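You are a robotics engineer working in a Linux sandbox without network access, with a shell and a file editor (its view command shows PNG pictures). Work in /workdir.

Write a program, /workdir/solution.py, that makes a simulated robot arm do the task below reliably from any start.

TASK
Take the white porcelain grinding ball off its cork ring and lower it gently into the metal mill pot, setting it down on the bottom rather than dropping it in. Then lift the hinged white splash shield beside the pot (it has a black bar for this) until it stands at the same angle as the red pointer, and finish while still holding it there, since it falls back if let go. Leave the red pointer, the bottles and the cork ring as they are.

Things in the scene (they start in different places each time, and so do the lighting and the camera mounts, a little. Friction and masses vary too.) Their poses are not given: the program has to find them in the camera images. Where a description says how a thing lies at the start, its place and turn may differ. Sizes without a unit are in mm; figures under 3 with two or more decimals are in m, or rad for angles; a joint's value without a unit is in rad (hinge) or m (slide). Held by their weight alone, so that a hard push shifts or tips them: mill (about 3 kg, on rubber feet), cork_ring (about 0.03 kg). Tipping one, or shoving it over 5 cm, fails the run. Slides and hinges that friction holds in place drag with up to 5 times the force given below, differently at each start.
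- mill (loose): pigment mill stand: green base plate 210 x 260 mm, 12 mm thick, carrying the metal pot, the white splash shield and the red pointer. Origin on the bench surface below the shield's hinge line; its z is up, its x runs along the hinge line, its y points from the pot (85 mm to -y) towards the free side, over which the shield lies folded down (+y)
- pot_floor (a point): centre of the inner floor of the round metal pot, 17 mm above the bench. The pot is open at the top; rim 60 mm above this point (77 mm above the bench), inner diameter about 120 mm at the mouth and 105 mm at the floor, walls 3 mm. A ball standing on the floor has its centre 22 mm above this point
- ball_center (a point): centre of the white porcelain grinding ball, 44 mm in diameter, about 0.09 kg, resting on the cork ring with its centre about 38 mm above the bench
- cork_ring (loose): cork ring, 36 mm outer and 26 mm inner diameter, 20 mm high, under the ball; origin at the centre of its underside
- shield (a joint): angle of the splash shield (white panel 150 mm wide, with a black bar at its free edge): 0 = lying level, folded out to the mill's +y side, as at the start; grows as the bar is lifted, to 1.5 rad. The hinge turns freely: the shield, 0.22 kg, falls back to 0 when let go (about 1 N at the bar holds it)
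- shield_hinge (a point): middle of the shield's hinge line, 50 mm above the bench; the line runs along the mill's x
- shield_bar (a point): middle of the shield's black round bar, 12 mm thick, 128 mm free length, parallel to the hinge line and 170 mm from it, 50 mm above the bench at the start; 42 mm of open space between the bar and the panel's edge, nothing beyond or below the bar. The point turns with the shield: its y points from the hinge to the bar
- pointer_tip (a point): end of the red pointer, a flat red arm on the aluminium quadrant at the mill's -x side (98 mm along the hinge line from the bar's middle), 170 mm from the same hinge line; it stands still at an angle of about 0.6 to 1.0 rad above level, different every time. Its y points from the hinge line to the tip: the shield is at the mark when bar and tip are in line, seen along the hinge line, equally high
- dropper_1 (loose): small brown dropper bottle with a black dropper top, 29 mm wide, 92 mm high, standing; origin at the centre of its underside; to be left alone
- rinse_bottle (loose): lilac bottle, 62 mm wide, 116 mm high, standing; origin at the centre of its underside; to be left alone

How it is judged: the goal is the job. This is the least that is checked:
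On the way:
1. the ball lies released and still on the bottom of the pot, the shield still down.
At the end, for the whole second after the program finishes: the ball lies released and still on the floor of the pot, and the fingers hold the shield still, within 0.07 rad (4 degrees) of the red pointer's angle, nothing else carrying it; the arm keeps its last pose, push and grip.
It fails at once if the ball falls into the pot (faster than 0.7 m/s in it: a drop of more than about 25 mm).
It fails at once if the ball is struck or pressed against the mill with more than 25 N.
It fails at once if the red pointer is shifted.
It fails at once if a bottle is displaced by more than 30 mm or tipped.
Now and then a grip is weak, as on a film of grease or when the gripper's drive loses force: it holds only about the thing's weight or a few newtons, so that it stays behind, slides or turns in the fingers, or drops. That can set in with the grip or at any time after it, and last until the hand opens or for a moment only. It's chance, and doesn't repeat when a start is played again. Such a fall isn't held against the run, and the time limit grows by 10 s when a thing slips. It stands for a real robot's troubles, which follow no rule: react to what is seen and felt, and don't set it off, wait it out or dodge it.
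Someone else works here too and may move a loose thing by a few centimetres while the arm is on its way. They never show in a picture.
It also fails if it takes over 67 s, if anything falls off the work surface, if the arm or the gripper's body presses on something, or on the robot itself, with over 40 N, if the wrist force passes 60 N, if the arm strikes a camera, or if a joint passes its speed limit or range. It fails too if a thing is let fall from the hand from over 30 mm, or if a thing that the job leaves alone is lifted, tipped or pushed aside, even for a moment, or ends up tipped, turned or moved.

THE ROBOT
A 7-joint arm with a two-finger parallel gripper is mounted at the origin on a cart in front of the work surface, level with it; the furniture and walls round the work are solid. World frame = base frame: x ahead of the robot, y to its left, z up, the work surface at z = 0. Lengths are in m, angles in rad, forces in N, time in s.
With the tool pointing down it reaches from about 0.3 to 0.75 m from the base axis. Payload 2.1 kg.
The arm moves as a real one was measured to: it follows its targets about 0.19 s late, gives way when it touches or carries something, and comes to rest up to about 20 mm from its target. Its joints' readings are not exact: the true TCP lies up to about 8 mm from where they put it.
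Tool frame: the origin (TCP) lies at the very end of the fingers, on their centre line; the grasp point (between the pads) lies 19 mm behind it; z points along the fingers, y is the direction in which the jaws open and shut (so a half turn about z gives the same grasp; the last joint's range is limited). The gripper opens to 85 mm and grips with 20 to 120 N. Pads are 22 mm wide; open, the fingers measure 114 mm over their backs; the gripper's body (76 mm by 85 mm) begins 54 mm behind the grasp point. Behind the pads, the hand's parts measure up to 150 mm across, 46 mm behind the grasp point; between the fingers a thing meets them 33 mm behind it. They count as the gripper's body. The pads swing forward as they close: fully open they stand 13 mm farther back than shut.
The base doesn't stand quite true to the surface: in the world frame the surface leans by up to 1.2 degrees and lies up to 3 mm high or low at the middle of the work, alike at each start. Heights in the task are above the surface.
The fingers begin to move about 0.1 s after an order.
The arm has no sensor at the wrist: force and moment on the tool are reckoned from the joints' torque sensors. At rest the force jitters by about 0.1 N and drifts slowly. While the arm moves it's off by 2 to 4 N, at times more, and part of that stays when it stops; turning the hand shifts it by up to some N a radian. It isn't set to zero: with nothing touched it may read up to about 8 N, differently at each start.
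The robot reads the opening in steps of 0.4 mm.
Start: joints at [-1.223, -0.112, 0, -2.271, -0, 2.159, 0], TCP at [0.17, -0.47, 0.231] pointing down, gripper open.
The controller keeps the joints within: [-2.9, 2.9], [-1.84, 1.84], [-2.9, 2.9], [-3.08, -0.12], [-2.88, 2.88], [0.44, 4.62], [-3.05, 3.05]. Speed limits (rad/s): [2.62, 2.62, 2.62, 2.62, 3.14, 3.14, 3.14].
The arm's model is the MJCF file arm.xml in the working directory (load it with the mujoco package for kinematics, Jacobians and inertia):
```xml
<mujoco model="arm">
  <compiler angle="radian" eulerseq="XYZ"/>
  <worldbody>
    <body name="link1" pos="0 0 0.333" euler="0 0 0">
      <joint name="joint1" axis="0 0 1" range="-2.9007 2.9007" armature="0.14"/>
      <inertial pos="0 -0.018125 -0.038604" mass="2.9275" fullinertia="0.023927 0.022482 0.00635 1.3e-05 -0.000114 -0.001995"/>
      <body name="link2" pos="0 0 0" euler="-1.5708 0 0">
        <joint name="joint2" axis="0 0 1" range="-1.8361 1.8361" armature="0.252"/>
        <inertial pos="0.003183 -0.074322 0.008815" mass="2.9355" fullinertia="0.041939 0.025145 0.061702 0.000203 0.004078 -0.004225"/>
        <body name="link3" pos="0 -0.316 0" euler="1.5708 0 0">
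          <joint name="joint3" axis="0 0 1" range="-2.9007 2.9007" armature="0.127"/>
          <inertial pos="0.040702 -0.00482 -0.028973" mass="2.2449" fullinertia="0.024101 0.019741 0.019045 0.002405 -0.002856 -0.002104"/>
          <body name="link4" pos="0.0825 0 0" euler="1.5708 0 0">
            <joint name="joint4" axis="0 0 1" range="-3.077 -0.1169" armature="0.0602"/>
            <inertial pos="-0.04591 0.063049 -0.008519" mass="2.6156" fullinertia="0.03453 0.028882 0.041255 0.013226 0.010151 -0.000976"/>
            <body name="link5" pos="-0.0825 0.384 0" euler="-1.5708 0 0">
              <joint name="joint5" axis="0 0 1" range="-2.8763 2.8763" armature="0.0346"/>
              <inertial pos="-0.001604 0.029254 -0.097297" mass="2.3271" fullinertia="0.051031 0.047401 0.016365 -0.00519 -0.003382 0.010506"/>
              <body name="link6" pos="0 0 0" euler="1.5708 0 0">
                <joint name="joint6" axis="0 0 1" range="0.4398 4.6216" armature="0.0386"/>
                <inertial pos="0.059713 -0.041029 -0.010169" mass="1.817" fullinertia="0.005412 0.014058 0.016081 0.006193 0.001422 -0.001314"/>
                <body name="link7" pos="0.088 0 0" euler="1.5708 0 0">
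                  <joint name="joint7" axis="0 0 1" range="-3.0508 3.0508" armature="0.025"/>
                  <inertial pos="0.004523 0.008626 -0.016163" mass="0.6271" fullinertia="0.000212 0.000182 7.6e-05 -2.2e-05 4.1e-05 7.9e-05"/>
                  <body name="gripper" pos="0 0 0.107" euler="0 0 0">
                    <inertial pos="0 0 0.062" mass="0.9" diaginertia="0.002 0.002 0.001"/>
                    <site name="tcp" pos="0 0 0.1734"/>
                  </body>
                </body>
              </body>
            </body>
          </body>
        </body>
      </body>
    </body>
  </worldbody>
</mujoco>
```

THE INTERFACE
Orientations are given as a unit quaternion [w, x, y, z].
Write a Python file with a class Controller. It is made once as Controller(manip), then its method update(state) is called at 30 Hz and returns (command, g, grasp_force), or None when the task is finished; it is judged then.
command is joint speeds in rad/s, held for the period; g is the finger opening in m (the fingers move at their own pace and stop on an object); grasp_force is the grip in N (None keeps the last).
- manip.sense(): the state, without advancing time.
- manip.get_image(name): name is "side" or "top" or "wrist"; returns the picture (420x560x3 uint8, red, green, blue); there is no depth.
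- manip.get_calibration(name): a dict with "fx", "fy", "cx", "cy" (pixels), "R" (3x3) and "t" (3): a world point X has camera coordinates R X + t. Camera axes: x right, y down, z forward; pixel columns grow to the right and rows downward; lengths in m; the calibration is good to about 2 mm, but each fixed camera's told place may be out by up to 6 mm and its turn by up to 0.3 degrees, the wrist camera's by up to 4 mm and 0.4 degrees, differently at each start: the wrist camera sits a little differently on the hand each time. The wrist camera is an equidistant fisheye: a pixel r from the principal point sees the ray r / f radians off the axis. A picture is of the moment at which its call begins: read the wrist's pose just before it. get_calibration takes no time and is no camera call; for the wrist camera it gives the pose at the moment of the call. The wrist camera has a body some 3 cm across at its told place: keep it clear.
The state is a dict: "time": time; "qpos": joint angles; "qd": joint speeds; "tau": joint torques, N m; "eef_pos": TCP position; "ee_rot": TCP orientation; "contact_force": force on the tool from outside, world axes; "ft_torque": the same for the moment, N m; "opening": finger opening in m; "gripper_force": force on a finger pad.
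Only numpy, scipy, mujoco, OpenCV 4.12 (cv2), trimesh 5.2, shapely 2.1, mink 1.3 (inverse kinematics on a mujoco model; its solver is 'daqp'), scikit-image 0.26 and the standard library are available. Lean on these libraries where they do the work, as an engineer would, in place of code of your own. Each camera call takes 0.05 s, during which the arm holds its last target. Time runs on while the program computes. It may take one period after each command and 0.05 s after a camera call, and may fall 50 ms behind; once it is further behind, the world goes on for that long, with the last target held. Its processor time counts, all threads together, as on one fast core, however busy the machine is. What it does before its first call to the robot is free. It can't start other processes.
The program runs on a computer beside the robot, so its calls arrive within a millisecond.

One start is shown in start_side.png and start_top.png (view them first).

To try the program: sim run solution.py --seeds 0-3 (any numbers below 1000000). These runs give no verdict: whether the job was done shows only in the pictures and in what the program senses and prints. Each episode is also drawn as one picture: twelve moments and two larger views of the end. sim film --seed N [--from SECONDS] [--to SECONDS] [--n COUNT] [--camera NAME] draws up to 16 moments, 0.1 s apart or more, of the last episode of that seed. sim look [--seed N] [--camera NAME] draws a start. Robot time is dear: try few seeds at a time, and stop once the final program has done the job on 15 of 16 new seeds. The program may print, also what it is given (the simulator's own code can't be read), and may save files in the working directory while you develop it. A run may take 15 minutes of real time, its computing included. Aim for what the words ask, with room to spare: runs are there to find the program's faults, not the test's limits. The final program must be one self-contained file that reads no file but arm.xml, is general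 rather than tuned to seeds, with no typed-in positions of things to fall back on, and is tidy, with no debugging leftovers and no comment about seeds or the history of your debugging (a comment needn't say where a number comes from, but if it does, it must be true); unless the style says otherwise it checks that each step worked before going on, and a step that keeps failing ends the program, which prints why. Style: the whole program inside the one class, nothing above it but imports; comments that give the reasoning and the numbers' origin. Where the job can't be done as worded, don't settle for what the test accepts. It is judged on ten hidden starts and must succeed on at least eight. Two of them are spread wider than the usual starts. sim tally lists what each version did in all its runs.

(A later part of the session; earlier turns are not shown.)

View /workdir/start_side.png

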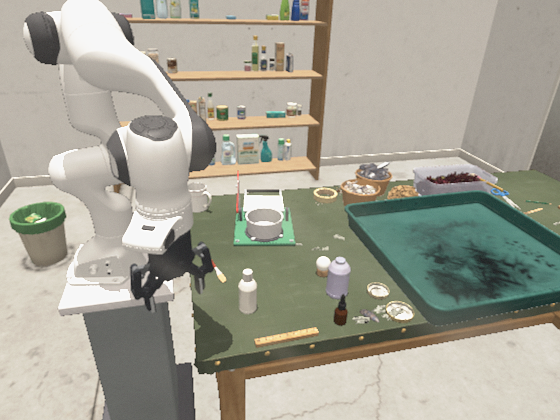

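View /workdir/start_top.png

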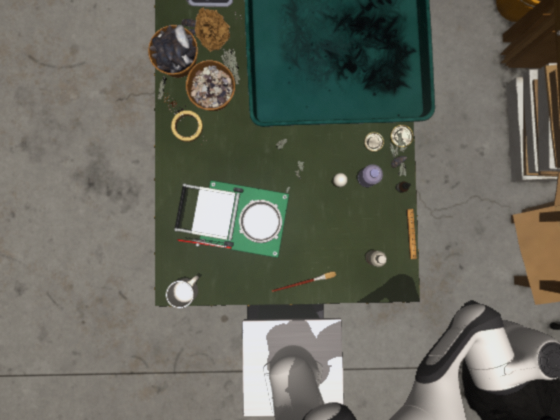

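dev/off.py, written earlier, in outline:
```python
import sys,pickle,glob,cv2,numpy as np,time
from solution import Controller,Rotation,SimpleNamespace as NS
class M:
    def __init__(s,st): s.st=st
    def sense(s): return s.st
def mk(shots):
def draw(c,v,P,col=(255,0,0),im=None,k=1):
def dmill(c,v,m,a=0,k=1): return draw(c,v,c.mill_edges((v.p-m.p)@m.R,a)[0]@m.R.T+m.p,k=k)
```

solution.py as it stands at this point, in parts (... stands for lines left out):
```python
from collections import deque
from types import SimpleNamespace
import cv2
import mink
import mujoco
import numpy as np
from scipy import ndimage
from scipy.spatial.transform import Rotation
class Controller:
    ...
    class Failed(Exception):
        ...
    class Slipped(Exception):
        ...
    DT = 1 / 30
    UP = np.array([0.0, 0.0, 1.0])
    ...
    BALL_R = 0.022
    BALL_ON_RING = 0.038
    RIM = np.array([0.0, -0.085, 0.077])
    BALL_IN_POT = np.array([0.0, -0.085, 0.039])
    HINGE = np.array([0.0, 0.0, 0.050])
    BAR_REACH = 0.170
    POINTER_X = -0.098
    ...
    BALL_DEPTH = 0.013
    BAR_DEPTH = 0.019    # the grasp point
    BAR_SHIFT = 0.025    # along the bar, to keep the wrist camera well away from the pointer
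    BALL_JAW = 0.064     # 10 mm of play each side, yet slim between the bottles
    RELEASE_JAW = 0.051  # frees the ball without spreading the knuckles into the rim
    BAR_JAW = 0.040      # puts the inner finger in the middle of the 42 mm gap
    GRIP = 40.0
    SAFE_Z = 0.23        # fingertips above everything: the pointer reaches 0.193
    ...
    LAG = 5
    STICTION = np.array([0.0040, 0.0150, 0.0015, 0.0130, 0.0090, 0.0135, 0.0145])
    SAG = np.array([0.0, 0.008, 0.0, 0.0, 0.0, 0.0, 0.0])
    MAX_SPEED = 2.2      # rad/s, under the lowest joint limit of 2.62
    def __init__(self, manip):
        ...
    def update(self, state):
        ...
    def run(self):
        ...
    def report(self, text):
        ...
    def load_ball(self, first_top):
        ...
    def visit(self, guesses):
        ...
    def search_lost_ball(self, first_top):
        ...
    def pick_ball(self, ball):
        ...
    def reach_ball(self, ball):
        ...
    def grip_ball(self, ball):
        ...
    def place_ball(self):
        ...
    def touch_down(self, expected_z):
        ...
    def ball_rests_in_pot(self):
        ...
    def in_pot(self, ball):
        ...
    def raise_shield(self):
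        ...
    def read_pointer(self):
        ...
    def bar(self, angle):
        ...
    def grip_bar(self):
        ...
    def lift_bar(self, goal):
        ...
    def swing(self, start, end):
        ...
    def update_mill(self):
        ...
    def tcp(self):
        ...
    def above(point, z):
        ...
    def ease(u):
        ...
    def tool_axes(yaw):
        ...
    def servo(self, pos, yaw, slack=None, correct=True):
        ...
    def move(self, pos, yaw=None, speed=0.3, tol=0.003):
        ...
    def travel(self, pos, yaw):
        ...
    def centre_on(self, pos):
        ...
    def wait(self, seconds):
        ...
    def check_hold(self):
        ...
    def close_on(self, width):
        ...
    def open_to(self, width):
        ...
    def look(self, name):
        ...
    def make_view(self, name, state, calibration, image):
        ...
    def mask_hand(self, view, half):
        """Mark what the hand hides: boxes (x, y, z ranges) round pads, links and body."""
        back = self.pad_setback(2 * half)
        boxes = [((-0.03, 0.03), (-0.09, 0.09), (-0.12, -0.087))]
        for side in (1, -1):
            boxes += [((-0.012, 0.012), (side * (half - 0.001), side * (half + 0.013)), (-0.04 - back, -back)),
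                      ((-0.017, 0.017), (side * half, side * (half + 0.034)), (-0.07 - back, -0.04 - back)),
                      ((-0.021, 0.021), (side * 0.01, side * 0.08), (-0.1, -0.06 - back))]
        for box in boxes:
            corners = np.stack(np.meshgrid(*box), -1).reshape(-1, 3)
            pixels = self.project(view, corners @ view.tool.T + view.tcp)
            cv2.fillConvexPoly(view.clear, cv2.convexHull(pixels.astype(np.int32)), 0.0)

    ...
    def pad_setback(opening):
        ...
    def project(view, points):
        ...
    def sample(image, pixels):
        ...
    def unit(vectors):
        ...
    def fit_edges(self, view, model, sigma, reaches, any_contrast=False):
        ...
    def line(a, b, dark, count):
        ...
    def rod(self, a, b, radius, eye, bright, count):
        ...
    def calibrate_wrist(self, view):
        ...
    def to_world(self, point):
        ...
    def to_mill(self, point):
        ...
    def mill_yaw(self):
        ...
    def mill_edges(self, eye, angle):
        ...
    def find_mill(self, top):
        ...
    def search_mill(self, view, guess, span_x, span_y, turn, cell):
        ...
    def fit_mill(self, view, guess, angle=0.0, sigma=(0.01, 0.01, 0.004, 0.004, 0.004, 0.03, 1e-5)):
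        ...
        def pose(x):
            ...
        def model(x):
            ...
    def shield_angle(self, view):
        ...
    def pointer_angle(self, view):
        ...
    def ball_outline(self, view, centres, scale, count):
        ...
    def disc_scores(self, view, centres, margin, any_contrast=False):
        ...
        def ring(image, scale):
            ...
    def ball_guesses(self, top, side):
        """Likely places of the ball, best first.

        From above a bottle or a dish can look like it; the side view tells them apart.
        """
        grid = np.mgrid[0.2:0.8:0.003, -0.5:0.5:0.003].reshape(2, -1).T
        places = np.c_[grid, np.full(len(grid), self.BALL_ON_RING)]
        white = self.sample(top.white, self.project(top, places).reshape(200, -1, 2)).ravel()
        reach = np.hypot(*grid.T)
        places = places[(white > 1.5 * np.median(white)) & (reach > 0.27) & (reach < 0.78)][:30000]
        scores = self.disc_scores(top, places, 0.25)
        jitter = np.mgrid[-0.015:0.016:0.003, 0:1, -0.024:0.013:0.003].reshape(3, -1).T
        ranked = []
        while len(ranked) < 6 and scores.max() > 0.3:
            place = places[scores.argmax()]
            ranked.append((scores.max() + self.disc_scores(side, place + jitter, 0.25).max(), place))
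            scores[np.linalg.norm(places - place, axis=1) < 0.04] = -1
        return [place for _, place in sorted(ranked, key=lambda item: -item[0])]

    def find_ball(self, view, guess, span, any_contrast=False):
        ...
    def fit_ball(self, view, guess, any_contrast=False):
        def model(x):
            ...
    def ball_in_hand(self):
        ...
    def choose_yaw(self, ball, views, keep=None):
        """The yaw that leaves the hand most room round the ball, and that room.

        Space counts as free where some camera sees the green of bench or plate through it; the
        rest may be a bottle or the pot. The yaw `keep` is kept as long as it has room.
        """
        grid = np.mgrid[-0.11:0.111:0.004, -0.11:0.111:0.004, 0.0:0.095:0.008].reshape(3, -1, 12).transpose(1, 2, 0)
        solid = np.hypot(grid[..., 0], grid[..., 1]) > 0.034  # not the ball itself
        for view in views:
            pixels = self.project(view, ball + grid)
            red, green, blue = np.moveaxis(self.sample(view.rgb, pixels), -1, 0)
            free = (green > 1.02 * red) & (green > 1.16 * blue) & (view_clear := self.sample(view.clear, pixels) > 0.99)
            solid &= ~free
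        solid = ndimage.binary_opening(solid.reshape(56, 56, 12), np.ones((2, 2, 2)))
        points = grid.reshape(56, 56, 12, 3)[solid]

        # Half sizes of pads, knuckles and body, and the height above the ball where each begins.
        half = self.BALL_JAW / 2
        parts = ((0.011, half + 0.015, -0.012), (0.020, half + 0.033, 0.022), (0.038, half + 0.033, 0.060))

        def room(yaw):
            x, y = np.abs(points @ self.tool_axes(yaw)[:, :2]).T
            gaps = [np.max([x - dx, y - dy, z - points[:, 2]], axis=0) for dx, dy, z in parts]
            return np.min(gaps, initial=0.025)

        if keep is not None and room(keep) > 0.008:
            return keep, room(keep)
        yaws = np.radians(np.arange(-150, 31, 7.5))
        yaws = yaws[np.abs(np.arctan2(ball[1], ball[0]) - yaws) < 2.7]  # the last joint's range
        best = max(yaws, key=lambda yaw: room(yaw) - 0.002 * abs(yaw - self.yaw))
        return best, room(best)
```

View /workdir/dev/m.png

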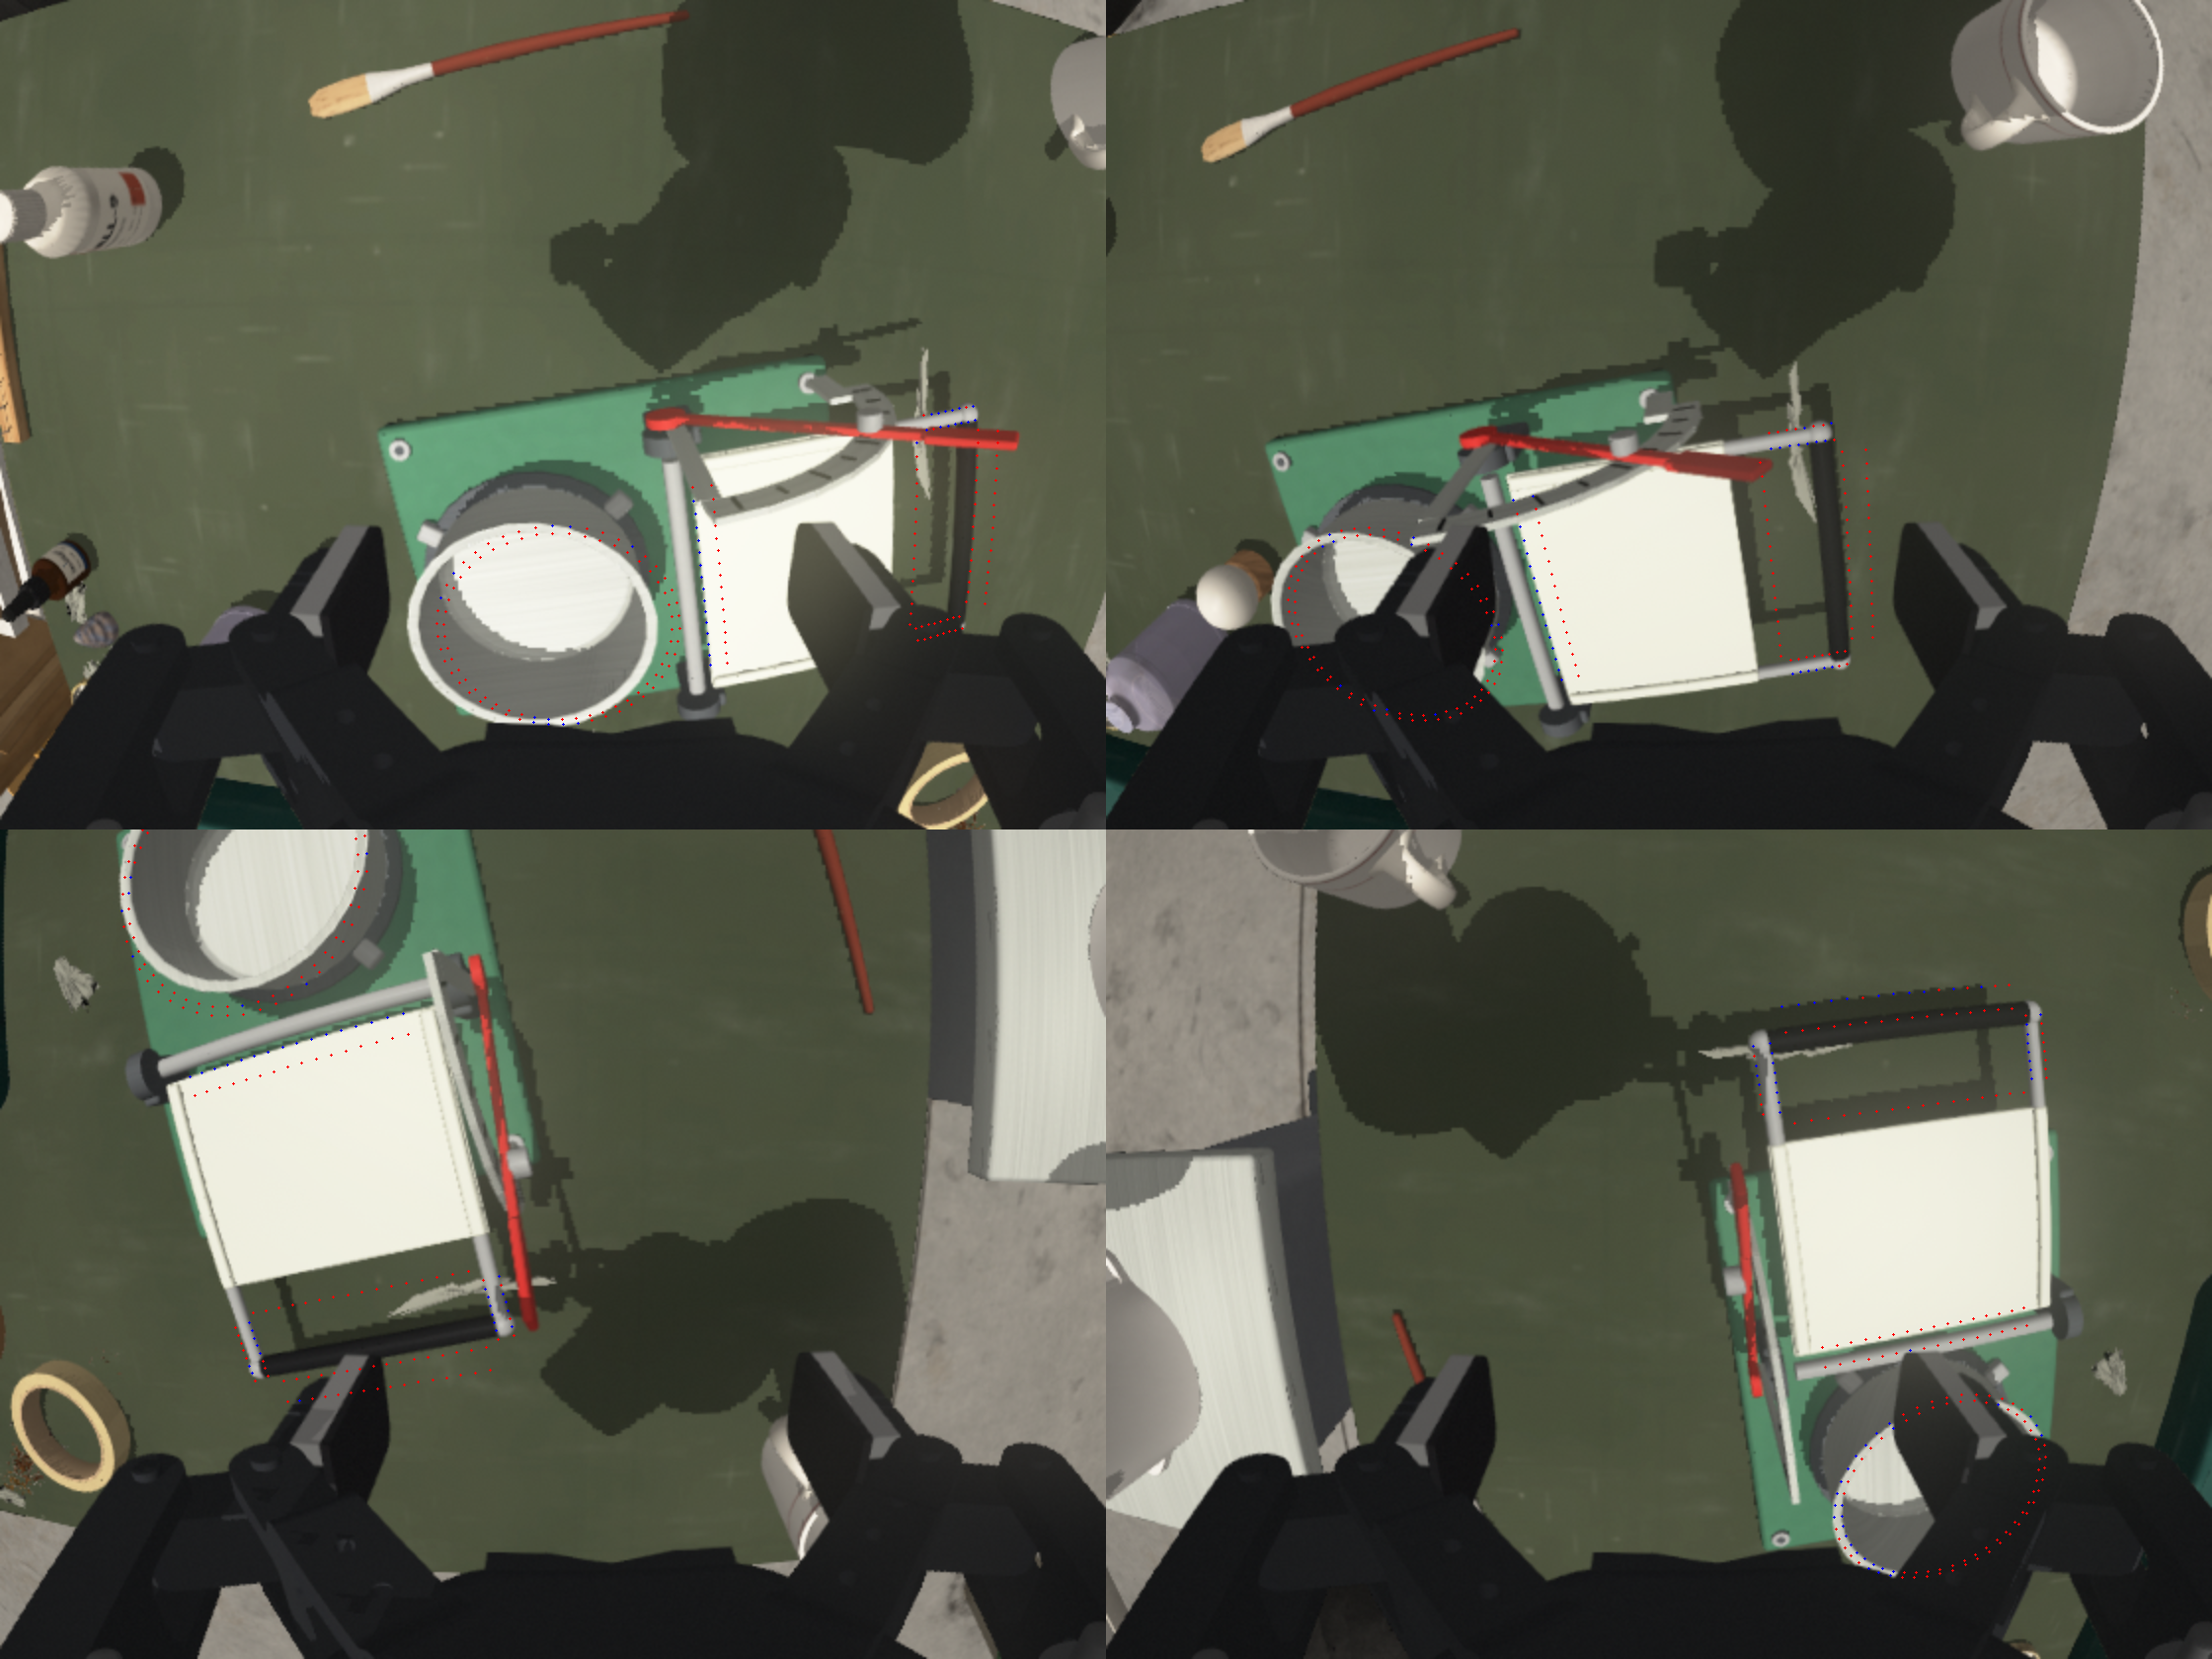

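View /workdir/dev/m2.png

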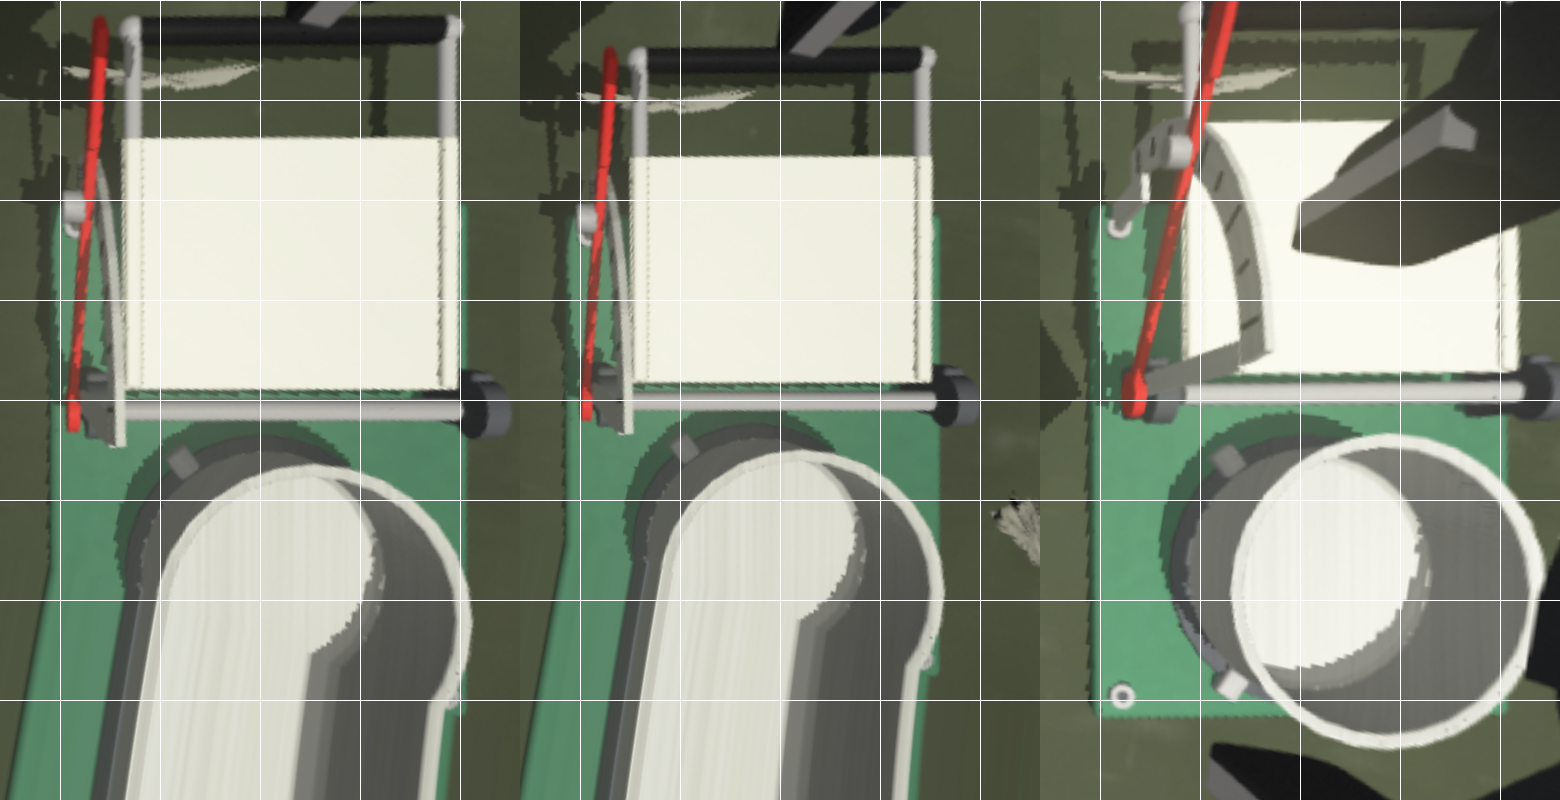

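```bash
cd /workdir; python - <<'E'
s=open('solution.py').read()
s=s.replace('''        grid = np.mgrid[0.2:0.8:0.003, -0.5:0.5:0.003].reshape(2, -1).T
        places = np.c_[grid, np.full(len(grid), self.BALL_ON_RING)]
        white = self.sample(top.white, self.project(top, places).reshape(200, -1, 2)).ravel()
        reach = np.hypot(*grid.T)
''','''        x, y = np.mgrid[0.2:0.8:0.003, -0.5:0.5:0.003]
        places = np.stack([x, y, np.full_like(x, self.BALL_ON_RING)], -1)
        white = self.sample(top.white, self.project(top, places))
        reach = np.hypot(x, y)
''')
s=s.replace("(view_clear := self.sample(view.clear, pixels) > 0.99)","(self.sample(view.clear, pixels) > 0.99)")
open('solution.py','w').write(s)
E
python dev/off.py
```

```text
1 [546.3  78.4   0. ] 0.2 [ 575. -134.  338. -266.  473.  172.  659. -215.  713. -272.  233.  334.] 0.28 0.13 (np.float64(-0.9162978572970231), np.float64(0.00975044145939443))
2 [520. 108.   0.] -0.16 [ 560. -266.  347. -272.  725. -275.  251.  316.  680. -203.  467.  130.] 0.24 0.14 (np.float64(-1.7016960206944713), np.float64(0.013710655823105038))
3 [499.8 113.7   0. ] 0.04 [ 401. -164.  344. -281.  722. -284.  437.  217.  674. -206.  239.  322.] 0.22 0.13 (np.float64(-1.5707963267948966), np.float64(0.025))
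4 [504.  88.   0.] -0.2 [ 482. -146.  335. -272.  710. -278.  581.  181.  563.   88.  233.  328.] 0.23 0.11 (np.float64(-1.1780972450961724), np.float64(0.025))
5 [547.8  38.    0. ] -0.08 [ 485. -167.  344. -272.  707. -278.  500.  151.  242.  349.  692. -341.] 0.22 0.11 (np.float64(-1.8325957145940461), np.float64(0.025))
6 [566.2  17.8   0. ] -0.04 [ 584. -227.  344. -278.  716. -284.  512.  127.  629.  121.  236.  325.] 0.23 0.11 (np.float64(-0.7853981633974483), np.float64(-0.00405887450304572))
7 [556.2 118.    0. ] -0.12 [ 458. -113.  347. -275.  728. -275.  242.  325.  509.  232.  503.  139.] 0.24 0.11 (np.float64(-1.4398966328953218), np.float64(0.025))
8 [514.  151.7   0. ] 0.12 [ 482. -284.  341. -278.  443.  253.  710. -281.  239.  325.  569.  172.] 0.24 0.11 (np.float64(-1.5707963267948966), np.float64(0.025))
9 [571.8 130.    0. ] 0.12 [ 623. -116.  350. -272.  716. -278.  503.  229.  245.  328.  629.  151.] 0.23 0.12 (np.float64(-1.1780972450961724), np.float64(0.025))
10 [524.3  78.    0. ] -0.16 [ 593. -269.  344. -269.  713. -275.  482.  193.  602.  175.  659. -221.] 0.23 0.12 (np.float64(-1.9634954084936207), np.float64(-0.0012305278415049858))
11 [439.9 151.    0. ] -0.21 [ 440. -242.  338. -275.  701. -275.  608. -197.  404.  268.  497.  151.] 0.22 0.12 (np.float64(-0.2617993877991494), np.float64(0.025))
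12 [558.3 217.6   0. ] -0.12 [ 557. -368.  344. -269.  707. -275.  239.  334.  515.  334.  617.  223.] 0.25 0.13 (np.float64(-1.7016960206944713), np.float64(-0.007546191719212683))
13 [460. 140.   0.] -0.12 [ 458. -146.  347. -272.  725. -278.  413.  256.  533.  241.  632. -281.] 0.24 0.13 (np.float64(-1.1780972450961724), np.float64(0.025))
14 [482.  160.3   0. ] 0.16 [ 470. -197.  344. -269.  629. -227.  536.  184.  716. -272.  257.  352.] 0.24 0.12 (np.float64(-1.1780972450961724), np.float64(0.025))
15 [522.  136.3   0. ] -0.2 [ 599. -212.  344. -272.  707. -275.  692. -338.  485.  253.  602.  229.] 0.29 0.11 (np.float64(-2.356194490192345), np.float64(0.01291168824543143))
16 [456.2 142.    0. ] -0.08 [ 443. -293.  341. -281.  704. -284.  404.  253.  398.  160.  233.  319.] 0.25 0.12 (np.float64(-1.7016960206944713), np.float64(0.013999999999999999))
17 [602.   51.8   0. ] -0.04 [ 440. -152.  338. -272.  551.  160.  629. -272.  665.  157.  233.  328.] 0.24 0.12 (np.float64(-1.1780972450961724), np.float64(0.025))
18 [503.7 118.    0. ] -0.2 [ 401. -131.  347. -266.  713. -272.  248.  337.  467.  235.  659. -236.] 0.23 0.12 (np.float64(-1.3089969389957472), np.float64(0.025))
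19 [527.7 238.    0. ] -0.2 [ 458. -152.  350. -266.  716. -272.  653. -239.  491.  355.  245.  352.] 0.24 0.12 (np.float64(-1.1780972450961724), np.float64(0.025))
20 [464.  96.   0.] 0.0 [ 464. -341.  341. -287.  644. -230.  452.  205.  719. -272.  521.  205.] 0.24 0.11 (np.float64(-1.5707963267948966), np.float64(0.003999999999999997))
[553.9  61.5   0. ] [553.8  61.9   1.8] [ 0.1 -0.   9.8] 0.7543859649122807 0.6980000000000004 0.04568920699999879 0.007443407000000235 None
[555.4  64.2   1.8] [554.7  63.6   4.1] [ 0.1 -0.1 10. ] 0.7346938775510204 0.6865000000000004 0.04560678700000054 0.00758946999999921 [ 582.7 -146.3   41.5]
[556.6  63.9   4.1] [557.3  64.3   3.8] [ 0.2 -0.2 10.7] 0.6702127659574468 0.7010000000000004 0.045378461000000314 0.007573777999999365 None
[556.9  66.2   3.8] [556.4  64.9   3.5] [ 0.3 -0.2 10.7] 0.8529411764705882 0.7240000000000004 0.04491516399999895 0.007199378000001033 None
[556.4  64.9   3.5] [556.5  64.9   3.3] [ 0.3 -0.3 10.7] 0.803921568627451 0.7180000000000004 0.04442253199999868 0.00779489199999972 None
[452.8 144.3   0. ] [450.  139.7   5.7] [  0.1  -0.  -12. ] 0.6333333333333333 None 0.045673272000000154 0.007415240000000267 [ 450.2 -250.8   31. ]
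[455.6 146.7   5.7] [454.6 146.2   1.7] [ -0.1  -0.  -12.5] 0.6918238993710691 None 0.04688179900000122 0.007467293999999569 None
```

View /workdir/dev/m.png

View /workdir/dev/m2.png

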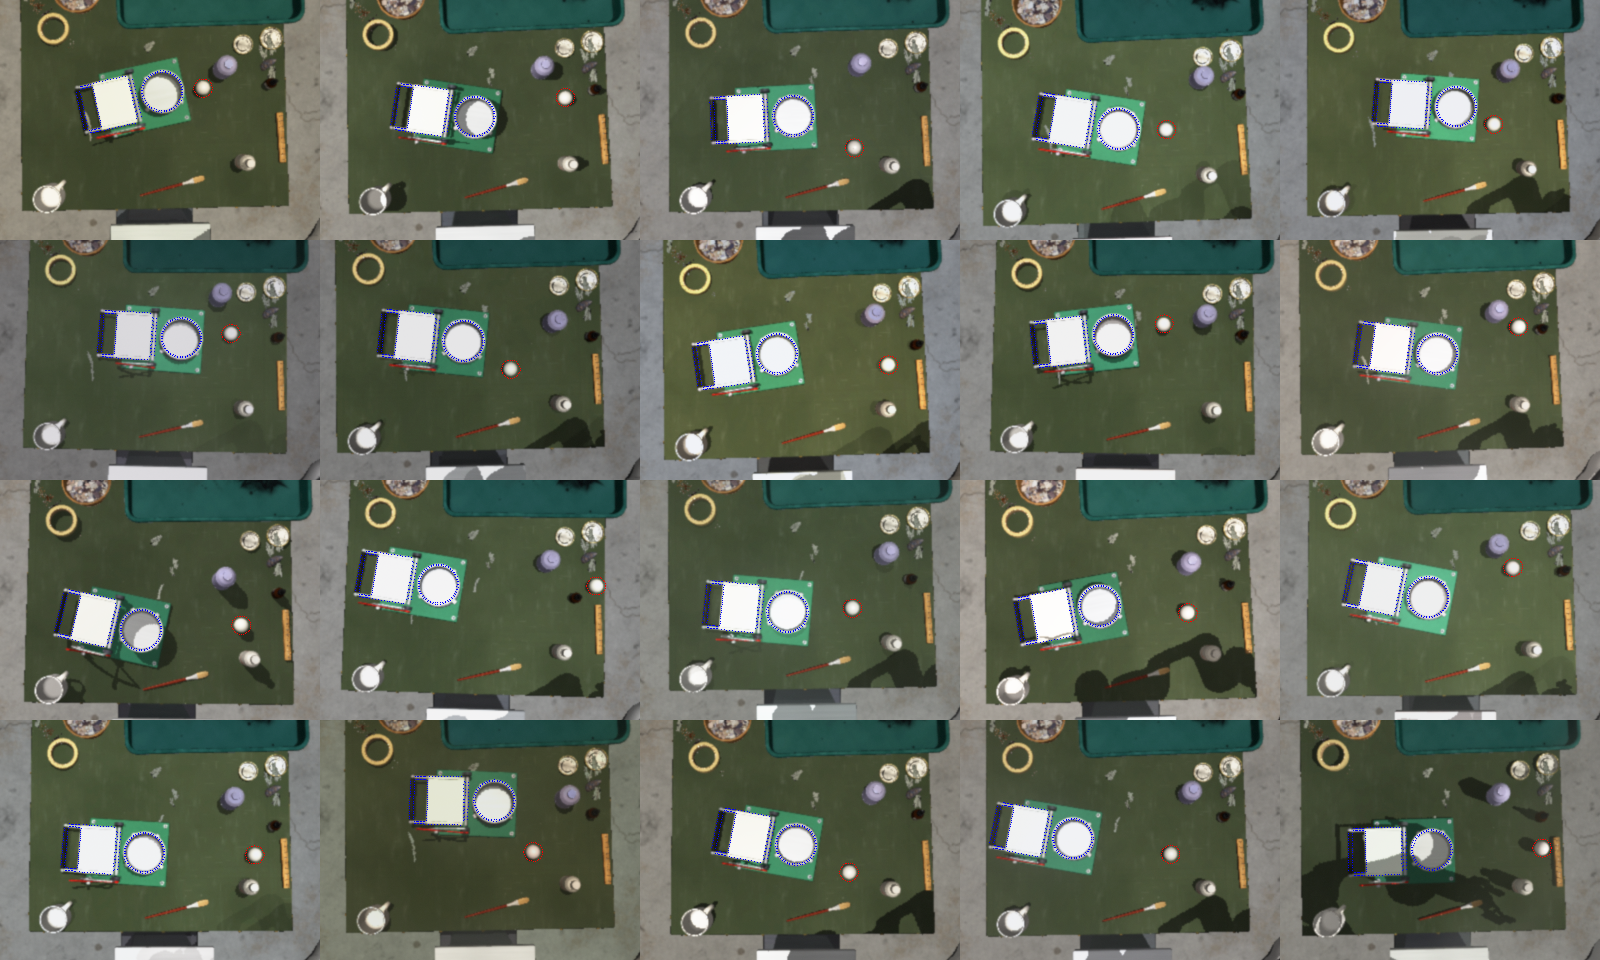

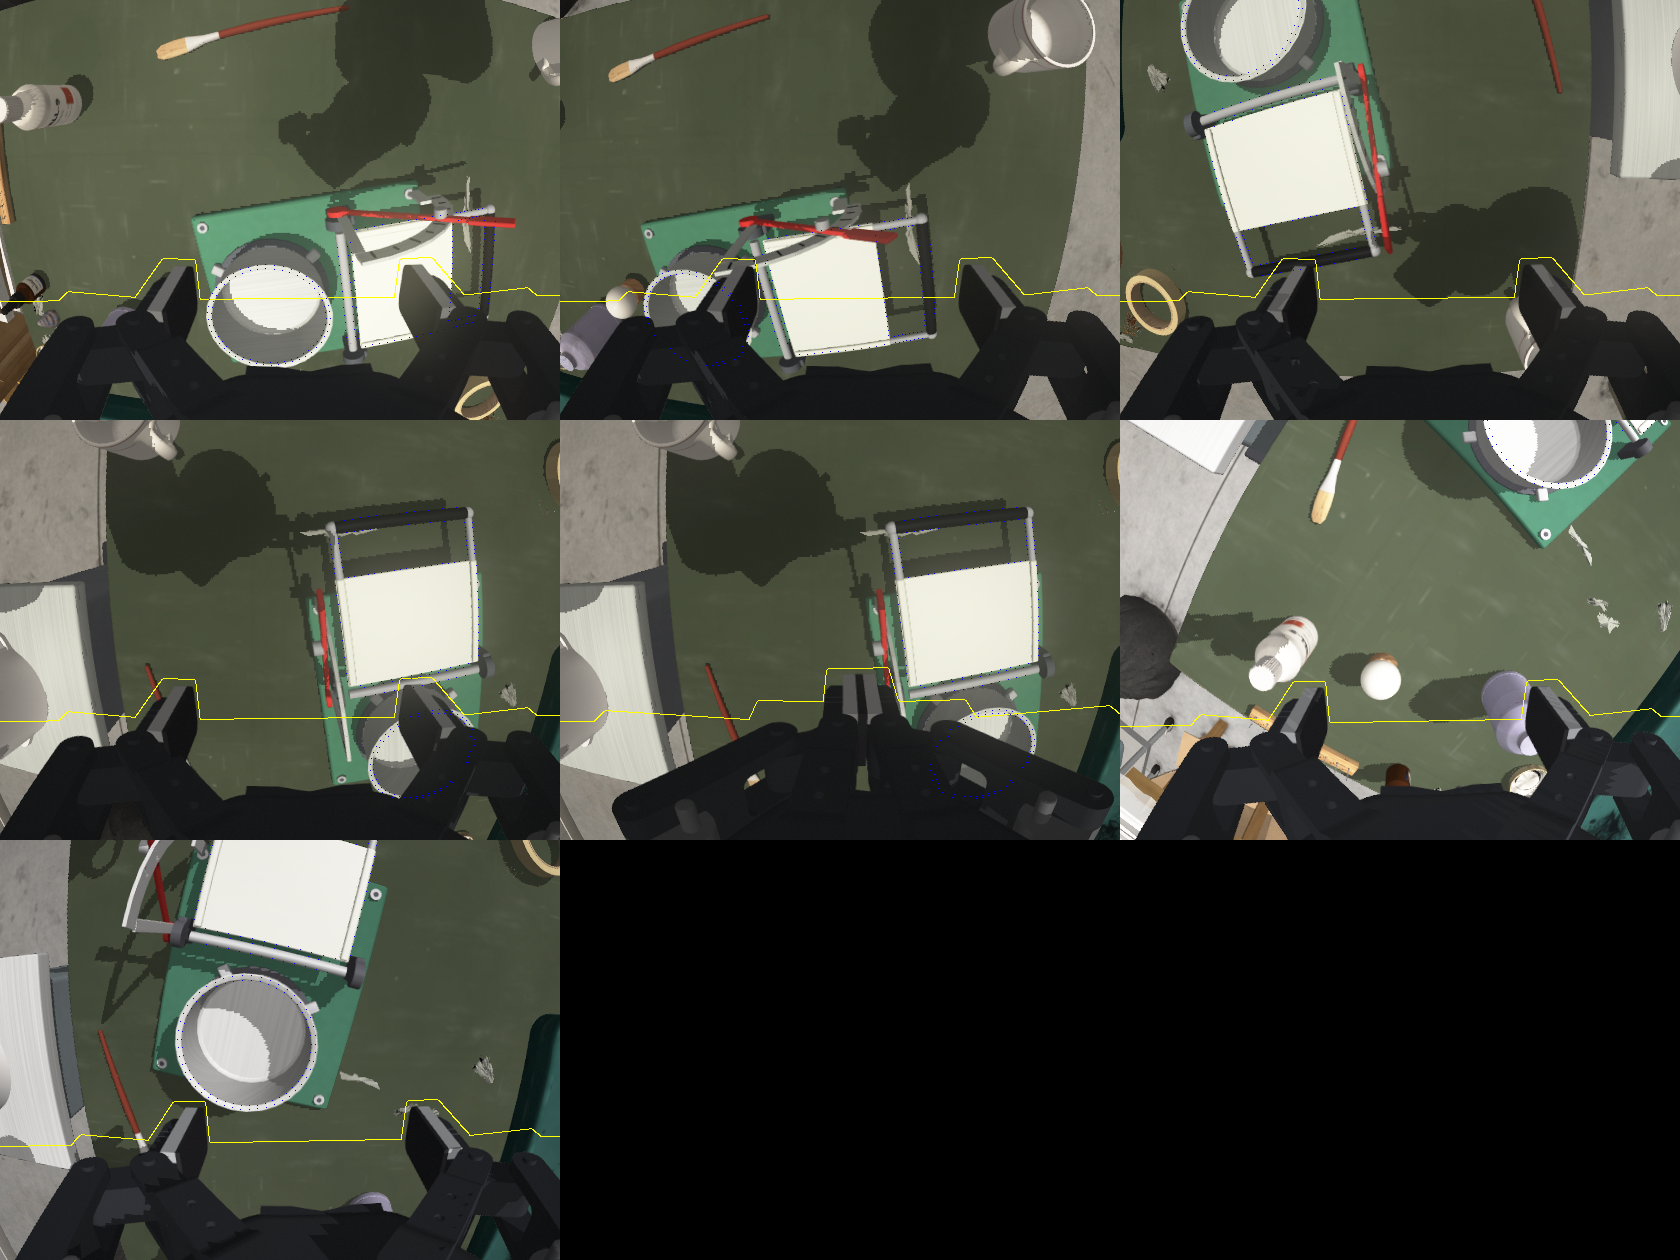

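```bash
cd /workdir; python - <<'E'
s=open('solution.py').read()
a=s.index("        boxes = [((-0.03, 0.03)");b=s.index("        for box in boxes")
s=s[:a]+'''        boxes = [((-0.024, 0.024), (-0.03, 0.03), (-0.11, -0.087))]
        for side in (1, -1):
            boxes += [((-0.011, 0.011), (side * (half - 0.0005), side * (half + 0.012)), (-0.04 - back, -back)),
                      ((-0.013, 0.013), (side * (half + 0.003), side * (half + 0.034)), (-0.07 - back, -0.038 - back)),
                      ((-0.018, 0.018), (side * 0.025, side * 0.07), (-0.11, -0.075))]
'''+s[b:]
open('solution.py','w').write(s)
E
cat > dev/wrap.py <<'E'

import pickle, sys as _sys, time as _time, traceback
np.set_printoptions(precision=1,suppress=True,linewidth=200)
Base=Controller
class Controller(Base):
    def __init__(s,m):
        s.log=[];s.shots=[];s.calls=[];s.id=int(m.get_calibration('top')['t'][0]*1e7%1e6);super().__init__(m)
    def make_view(s,*a):
        s.shots.append(a);v=super().make_view(*a);v.k=len(s.shots)-1;return v
    def P(s,*a): print(f"   [{s.state['time']:.1f}]",*a)
    def fit_edges(s,*a,**k):
        r=super().fit_edges(*a,**k);s.sup=round(r[1],2);return r
    def fit_mill(s,v,*a):
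        r=super().fit_mill(v,*a);s.calls.append(('mill',v.k,r[0],r[1],a));s.P('mill',v.k,r[0].p*1e3,Rotation.from_matrix(r[0].R).as_rotvec(True),round(r[1],3),s.sup);return r
    def find_ball(s,v,*a,**k):
        r=super().find_ball(v,*a,**k);s.calls.append(('ball',v.k,r,a,k));s.P('ball',v.k,r if r is None else r*1e3,s.sup);return r
    def ball_in_hand(s):
        r=super().ball_in_hand();s.calls.append(('hand',len(s.shots)-1,None if r is None else r+s.tcp()));s.P('inhand',r if r is None else r@s.tool_axes(s.yaw)*1e3,s.sup,round(s.state['opening']*1e3,1),round(s.state['gripper_force']));return r
    def choose_yaw(s,b,vs,**k):
        r=super().choose_yaw(b,vs,**k);s.calls.append(('yaw',[v.k for v in vs],b,r));s.P('yaw',round(np.degrees(r[0])),round(r[1]*1e3));return r
    def pointer_angle(s,v):
        r=super().pointer_angle(v);s.P('pointer',r and round(r,4));return r
    def close_on(s,w):
        s.P('close err',(s.tcp()-s.pos)@s.tool_axes(s.yaw)*1e3);return (yield from super().close_on(w))
    def touch_down(s,z):
        r=yield from super().touch_down(z);s.P('touch',r,round((s.tcp()[2]-z)*1e3,1),(s.tcp()-s.pos)*1e3);return r
    def update(s,st):
        try: r=super().update(st)
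        except Exception: traceback.print_exc(file=_sys.stdout);r=None
        s.log.append((st,s.pos.copy(),s.planned[0].copy(),s.sent.copy(),s.trim.copy(),s.lean.copy(),s.jaw))
        if r is None or st['time']>66 and not hasattr(s,'saved'):
            s.saved=1;s.look('side');s.look('top');print('rec',s.id);pickle.dump((s.log,s.shots,s.calls),open(f'dev/rec/{s.id}.pkl','wb'))
        return r
E
mkdir -p dev/rec
cat > dev/go.sh <<'E'
cd /workdir; cat solution.py dev/wrap.py > dev/dbg.py; sim run dev/dbg.py --seeds $1
E
cat > dev/show.py <<'E'
import sys;sys.path.insert(0,'/workdir/dev')
from off import *
log,shots,calls=pickle.load(open(f'dev/rec/{sys.argv[1]}.pkl','rb'));c=mk(shots);o=[]
for k in calls:
    if k[0]=='yaw':continue
    v=c.make_view(*shots[k[1]])
    if k[0]=='mill': im=dmill(c,v,k[2],k[3])
    else: im=draw(c,v,np.zeros((0,3)) if k[2] is None else c.ball_outline(v,k[2],1,40)[0],(0,0,255))
    cv2.putText(im,f"{k[0]} {k[1]} t={shots[k[1]][1]['time']:.1f}",(5,20),0,.7,(0,255,255),2);o.append(cv2.resize(im,None,fx=.7,fy=.7,interpolation=cv2.INTER_AREA))
tile(o[:25],5)
t=np.array([l[0]['time'] for l in log]);p=np.array([l[0]['eef_pos'] for l in log]);ref=np.array([l[1] for l in log]);ref=np.vstack([ref[:6],ref[:-6]]);F=np.array([l[0]['contact_force'] for l in log])
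im=np.full((900,1800,3),255,np.uint8);k=1780/t[-1]
for y0,A,sc in ((150,(p-ref),15e3),(450,F,10),(890,np.c_[[l[0]['opening'] for l in log],[l[0]['gripper_force']/1e3 for l in log],p[:,2]],1100)):
    for d in (-5,0,5): cv2.line(im,(0,int(y0+d*(15 if y0==150 else 10))),(1800,int(y0+d*(15 if y0==150 else 10))),(200,200,200))
    for j,col in enumerate(((0,0,255),(0,160,0),(255,0,0))): cv2.polylines(im,[np.c_[t*k,y0-A[:,j]*sc].astype(np.int32)],False,col)
for s in range(0,int(t[-1]),2): cv2.putText(im,str(s),(int(s*k),600),0,.5,(0,0,0))
cv2.imwrite('dev/m2.png',im)
E
bash dev/go.sh 3
```

```text
seed 3: ran (46.53 s, 0.72 s of it while the program computed)
  peaks (forces smoothed over 0.04 s; joint_speed as a share of its limit): {'wrist_N': 8.98, 'joint_speed': 0.59}
  printed:
       [3.2] ball 3 [ 403.7 -165.6   32.9] 1.0
       [3.3] yaw -112 25
       [5.2] ball 7 [ 404.  -163.4   33.2] 1.0
       [5.2] yaw -112 25
       [7.6] ball 9 [ 404.1 -161.7   33.4] 1.0
       [9.6] ball 10 [ 404.  -160.8   33.4] 1.0
       [12.2] close err [0.1 8.1 3.7]
       [13.1] inhand [ -0.3  -0.5 -20.7] 1.0 43.0 12
       [14.8] inhand [ -0.2   0.4 -18.2] 1.0 41.9 41
       [18.9] mill 13 [504.3 113.5   0.9] [0.  0.  1.8] 0.0 0.48
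       [19.2] mill 14 [504.2 113.5   0.9] [0.  0.  1.8] 0.0 0.5
       [19.6] mill 15 [504.2 113.5   0.9] [0.  0.  1.8] 0.0 0.5
       [19.8] inhand [ -0.2  -0.5 -18.1] 0.89 41.9 41
       [22.5] mill 17 [503.8 114.3   1. ] [-0.   0.   1.8] 0.0 0.5
       [22.8] mill 18 [503.7 114.3   0.9] [0.  0.  1.8] 0.0 0.5
       [23.2] mill 19 [503.7 114.3   1. ] [-0.   0.   1.8] 0.0 0.5
       [27.3] touch True 1.2 [ 3.3 -0.   3.2]
       [31.0] ball 20 None 0.21
       [31.3] ball 21 None 0.15
       [31.6] ball 22 None 0.21
       [39.1] ball 27 None 0.75
       [41.9] ball 28 None 0.4
       [45.1] ball 29 None 0.31
    Stopped at 45.1 s: the ball is nowhere to be seen
    rec 617965
seed 3 drawn, picture: /workdir/pics/film_23_3.png
1 run
```

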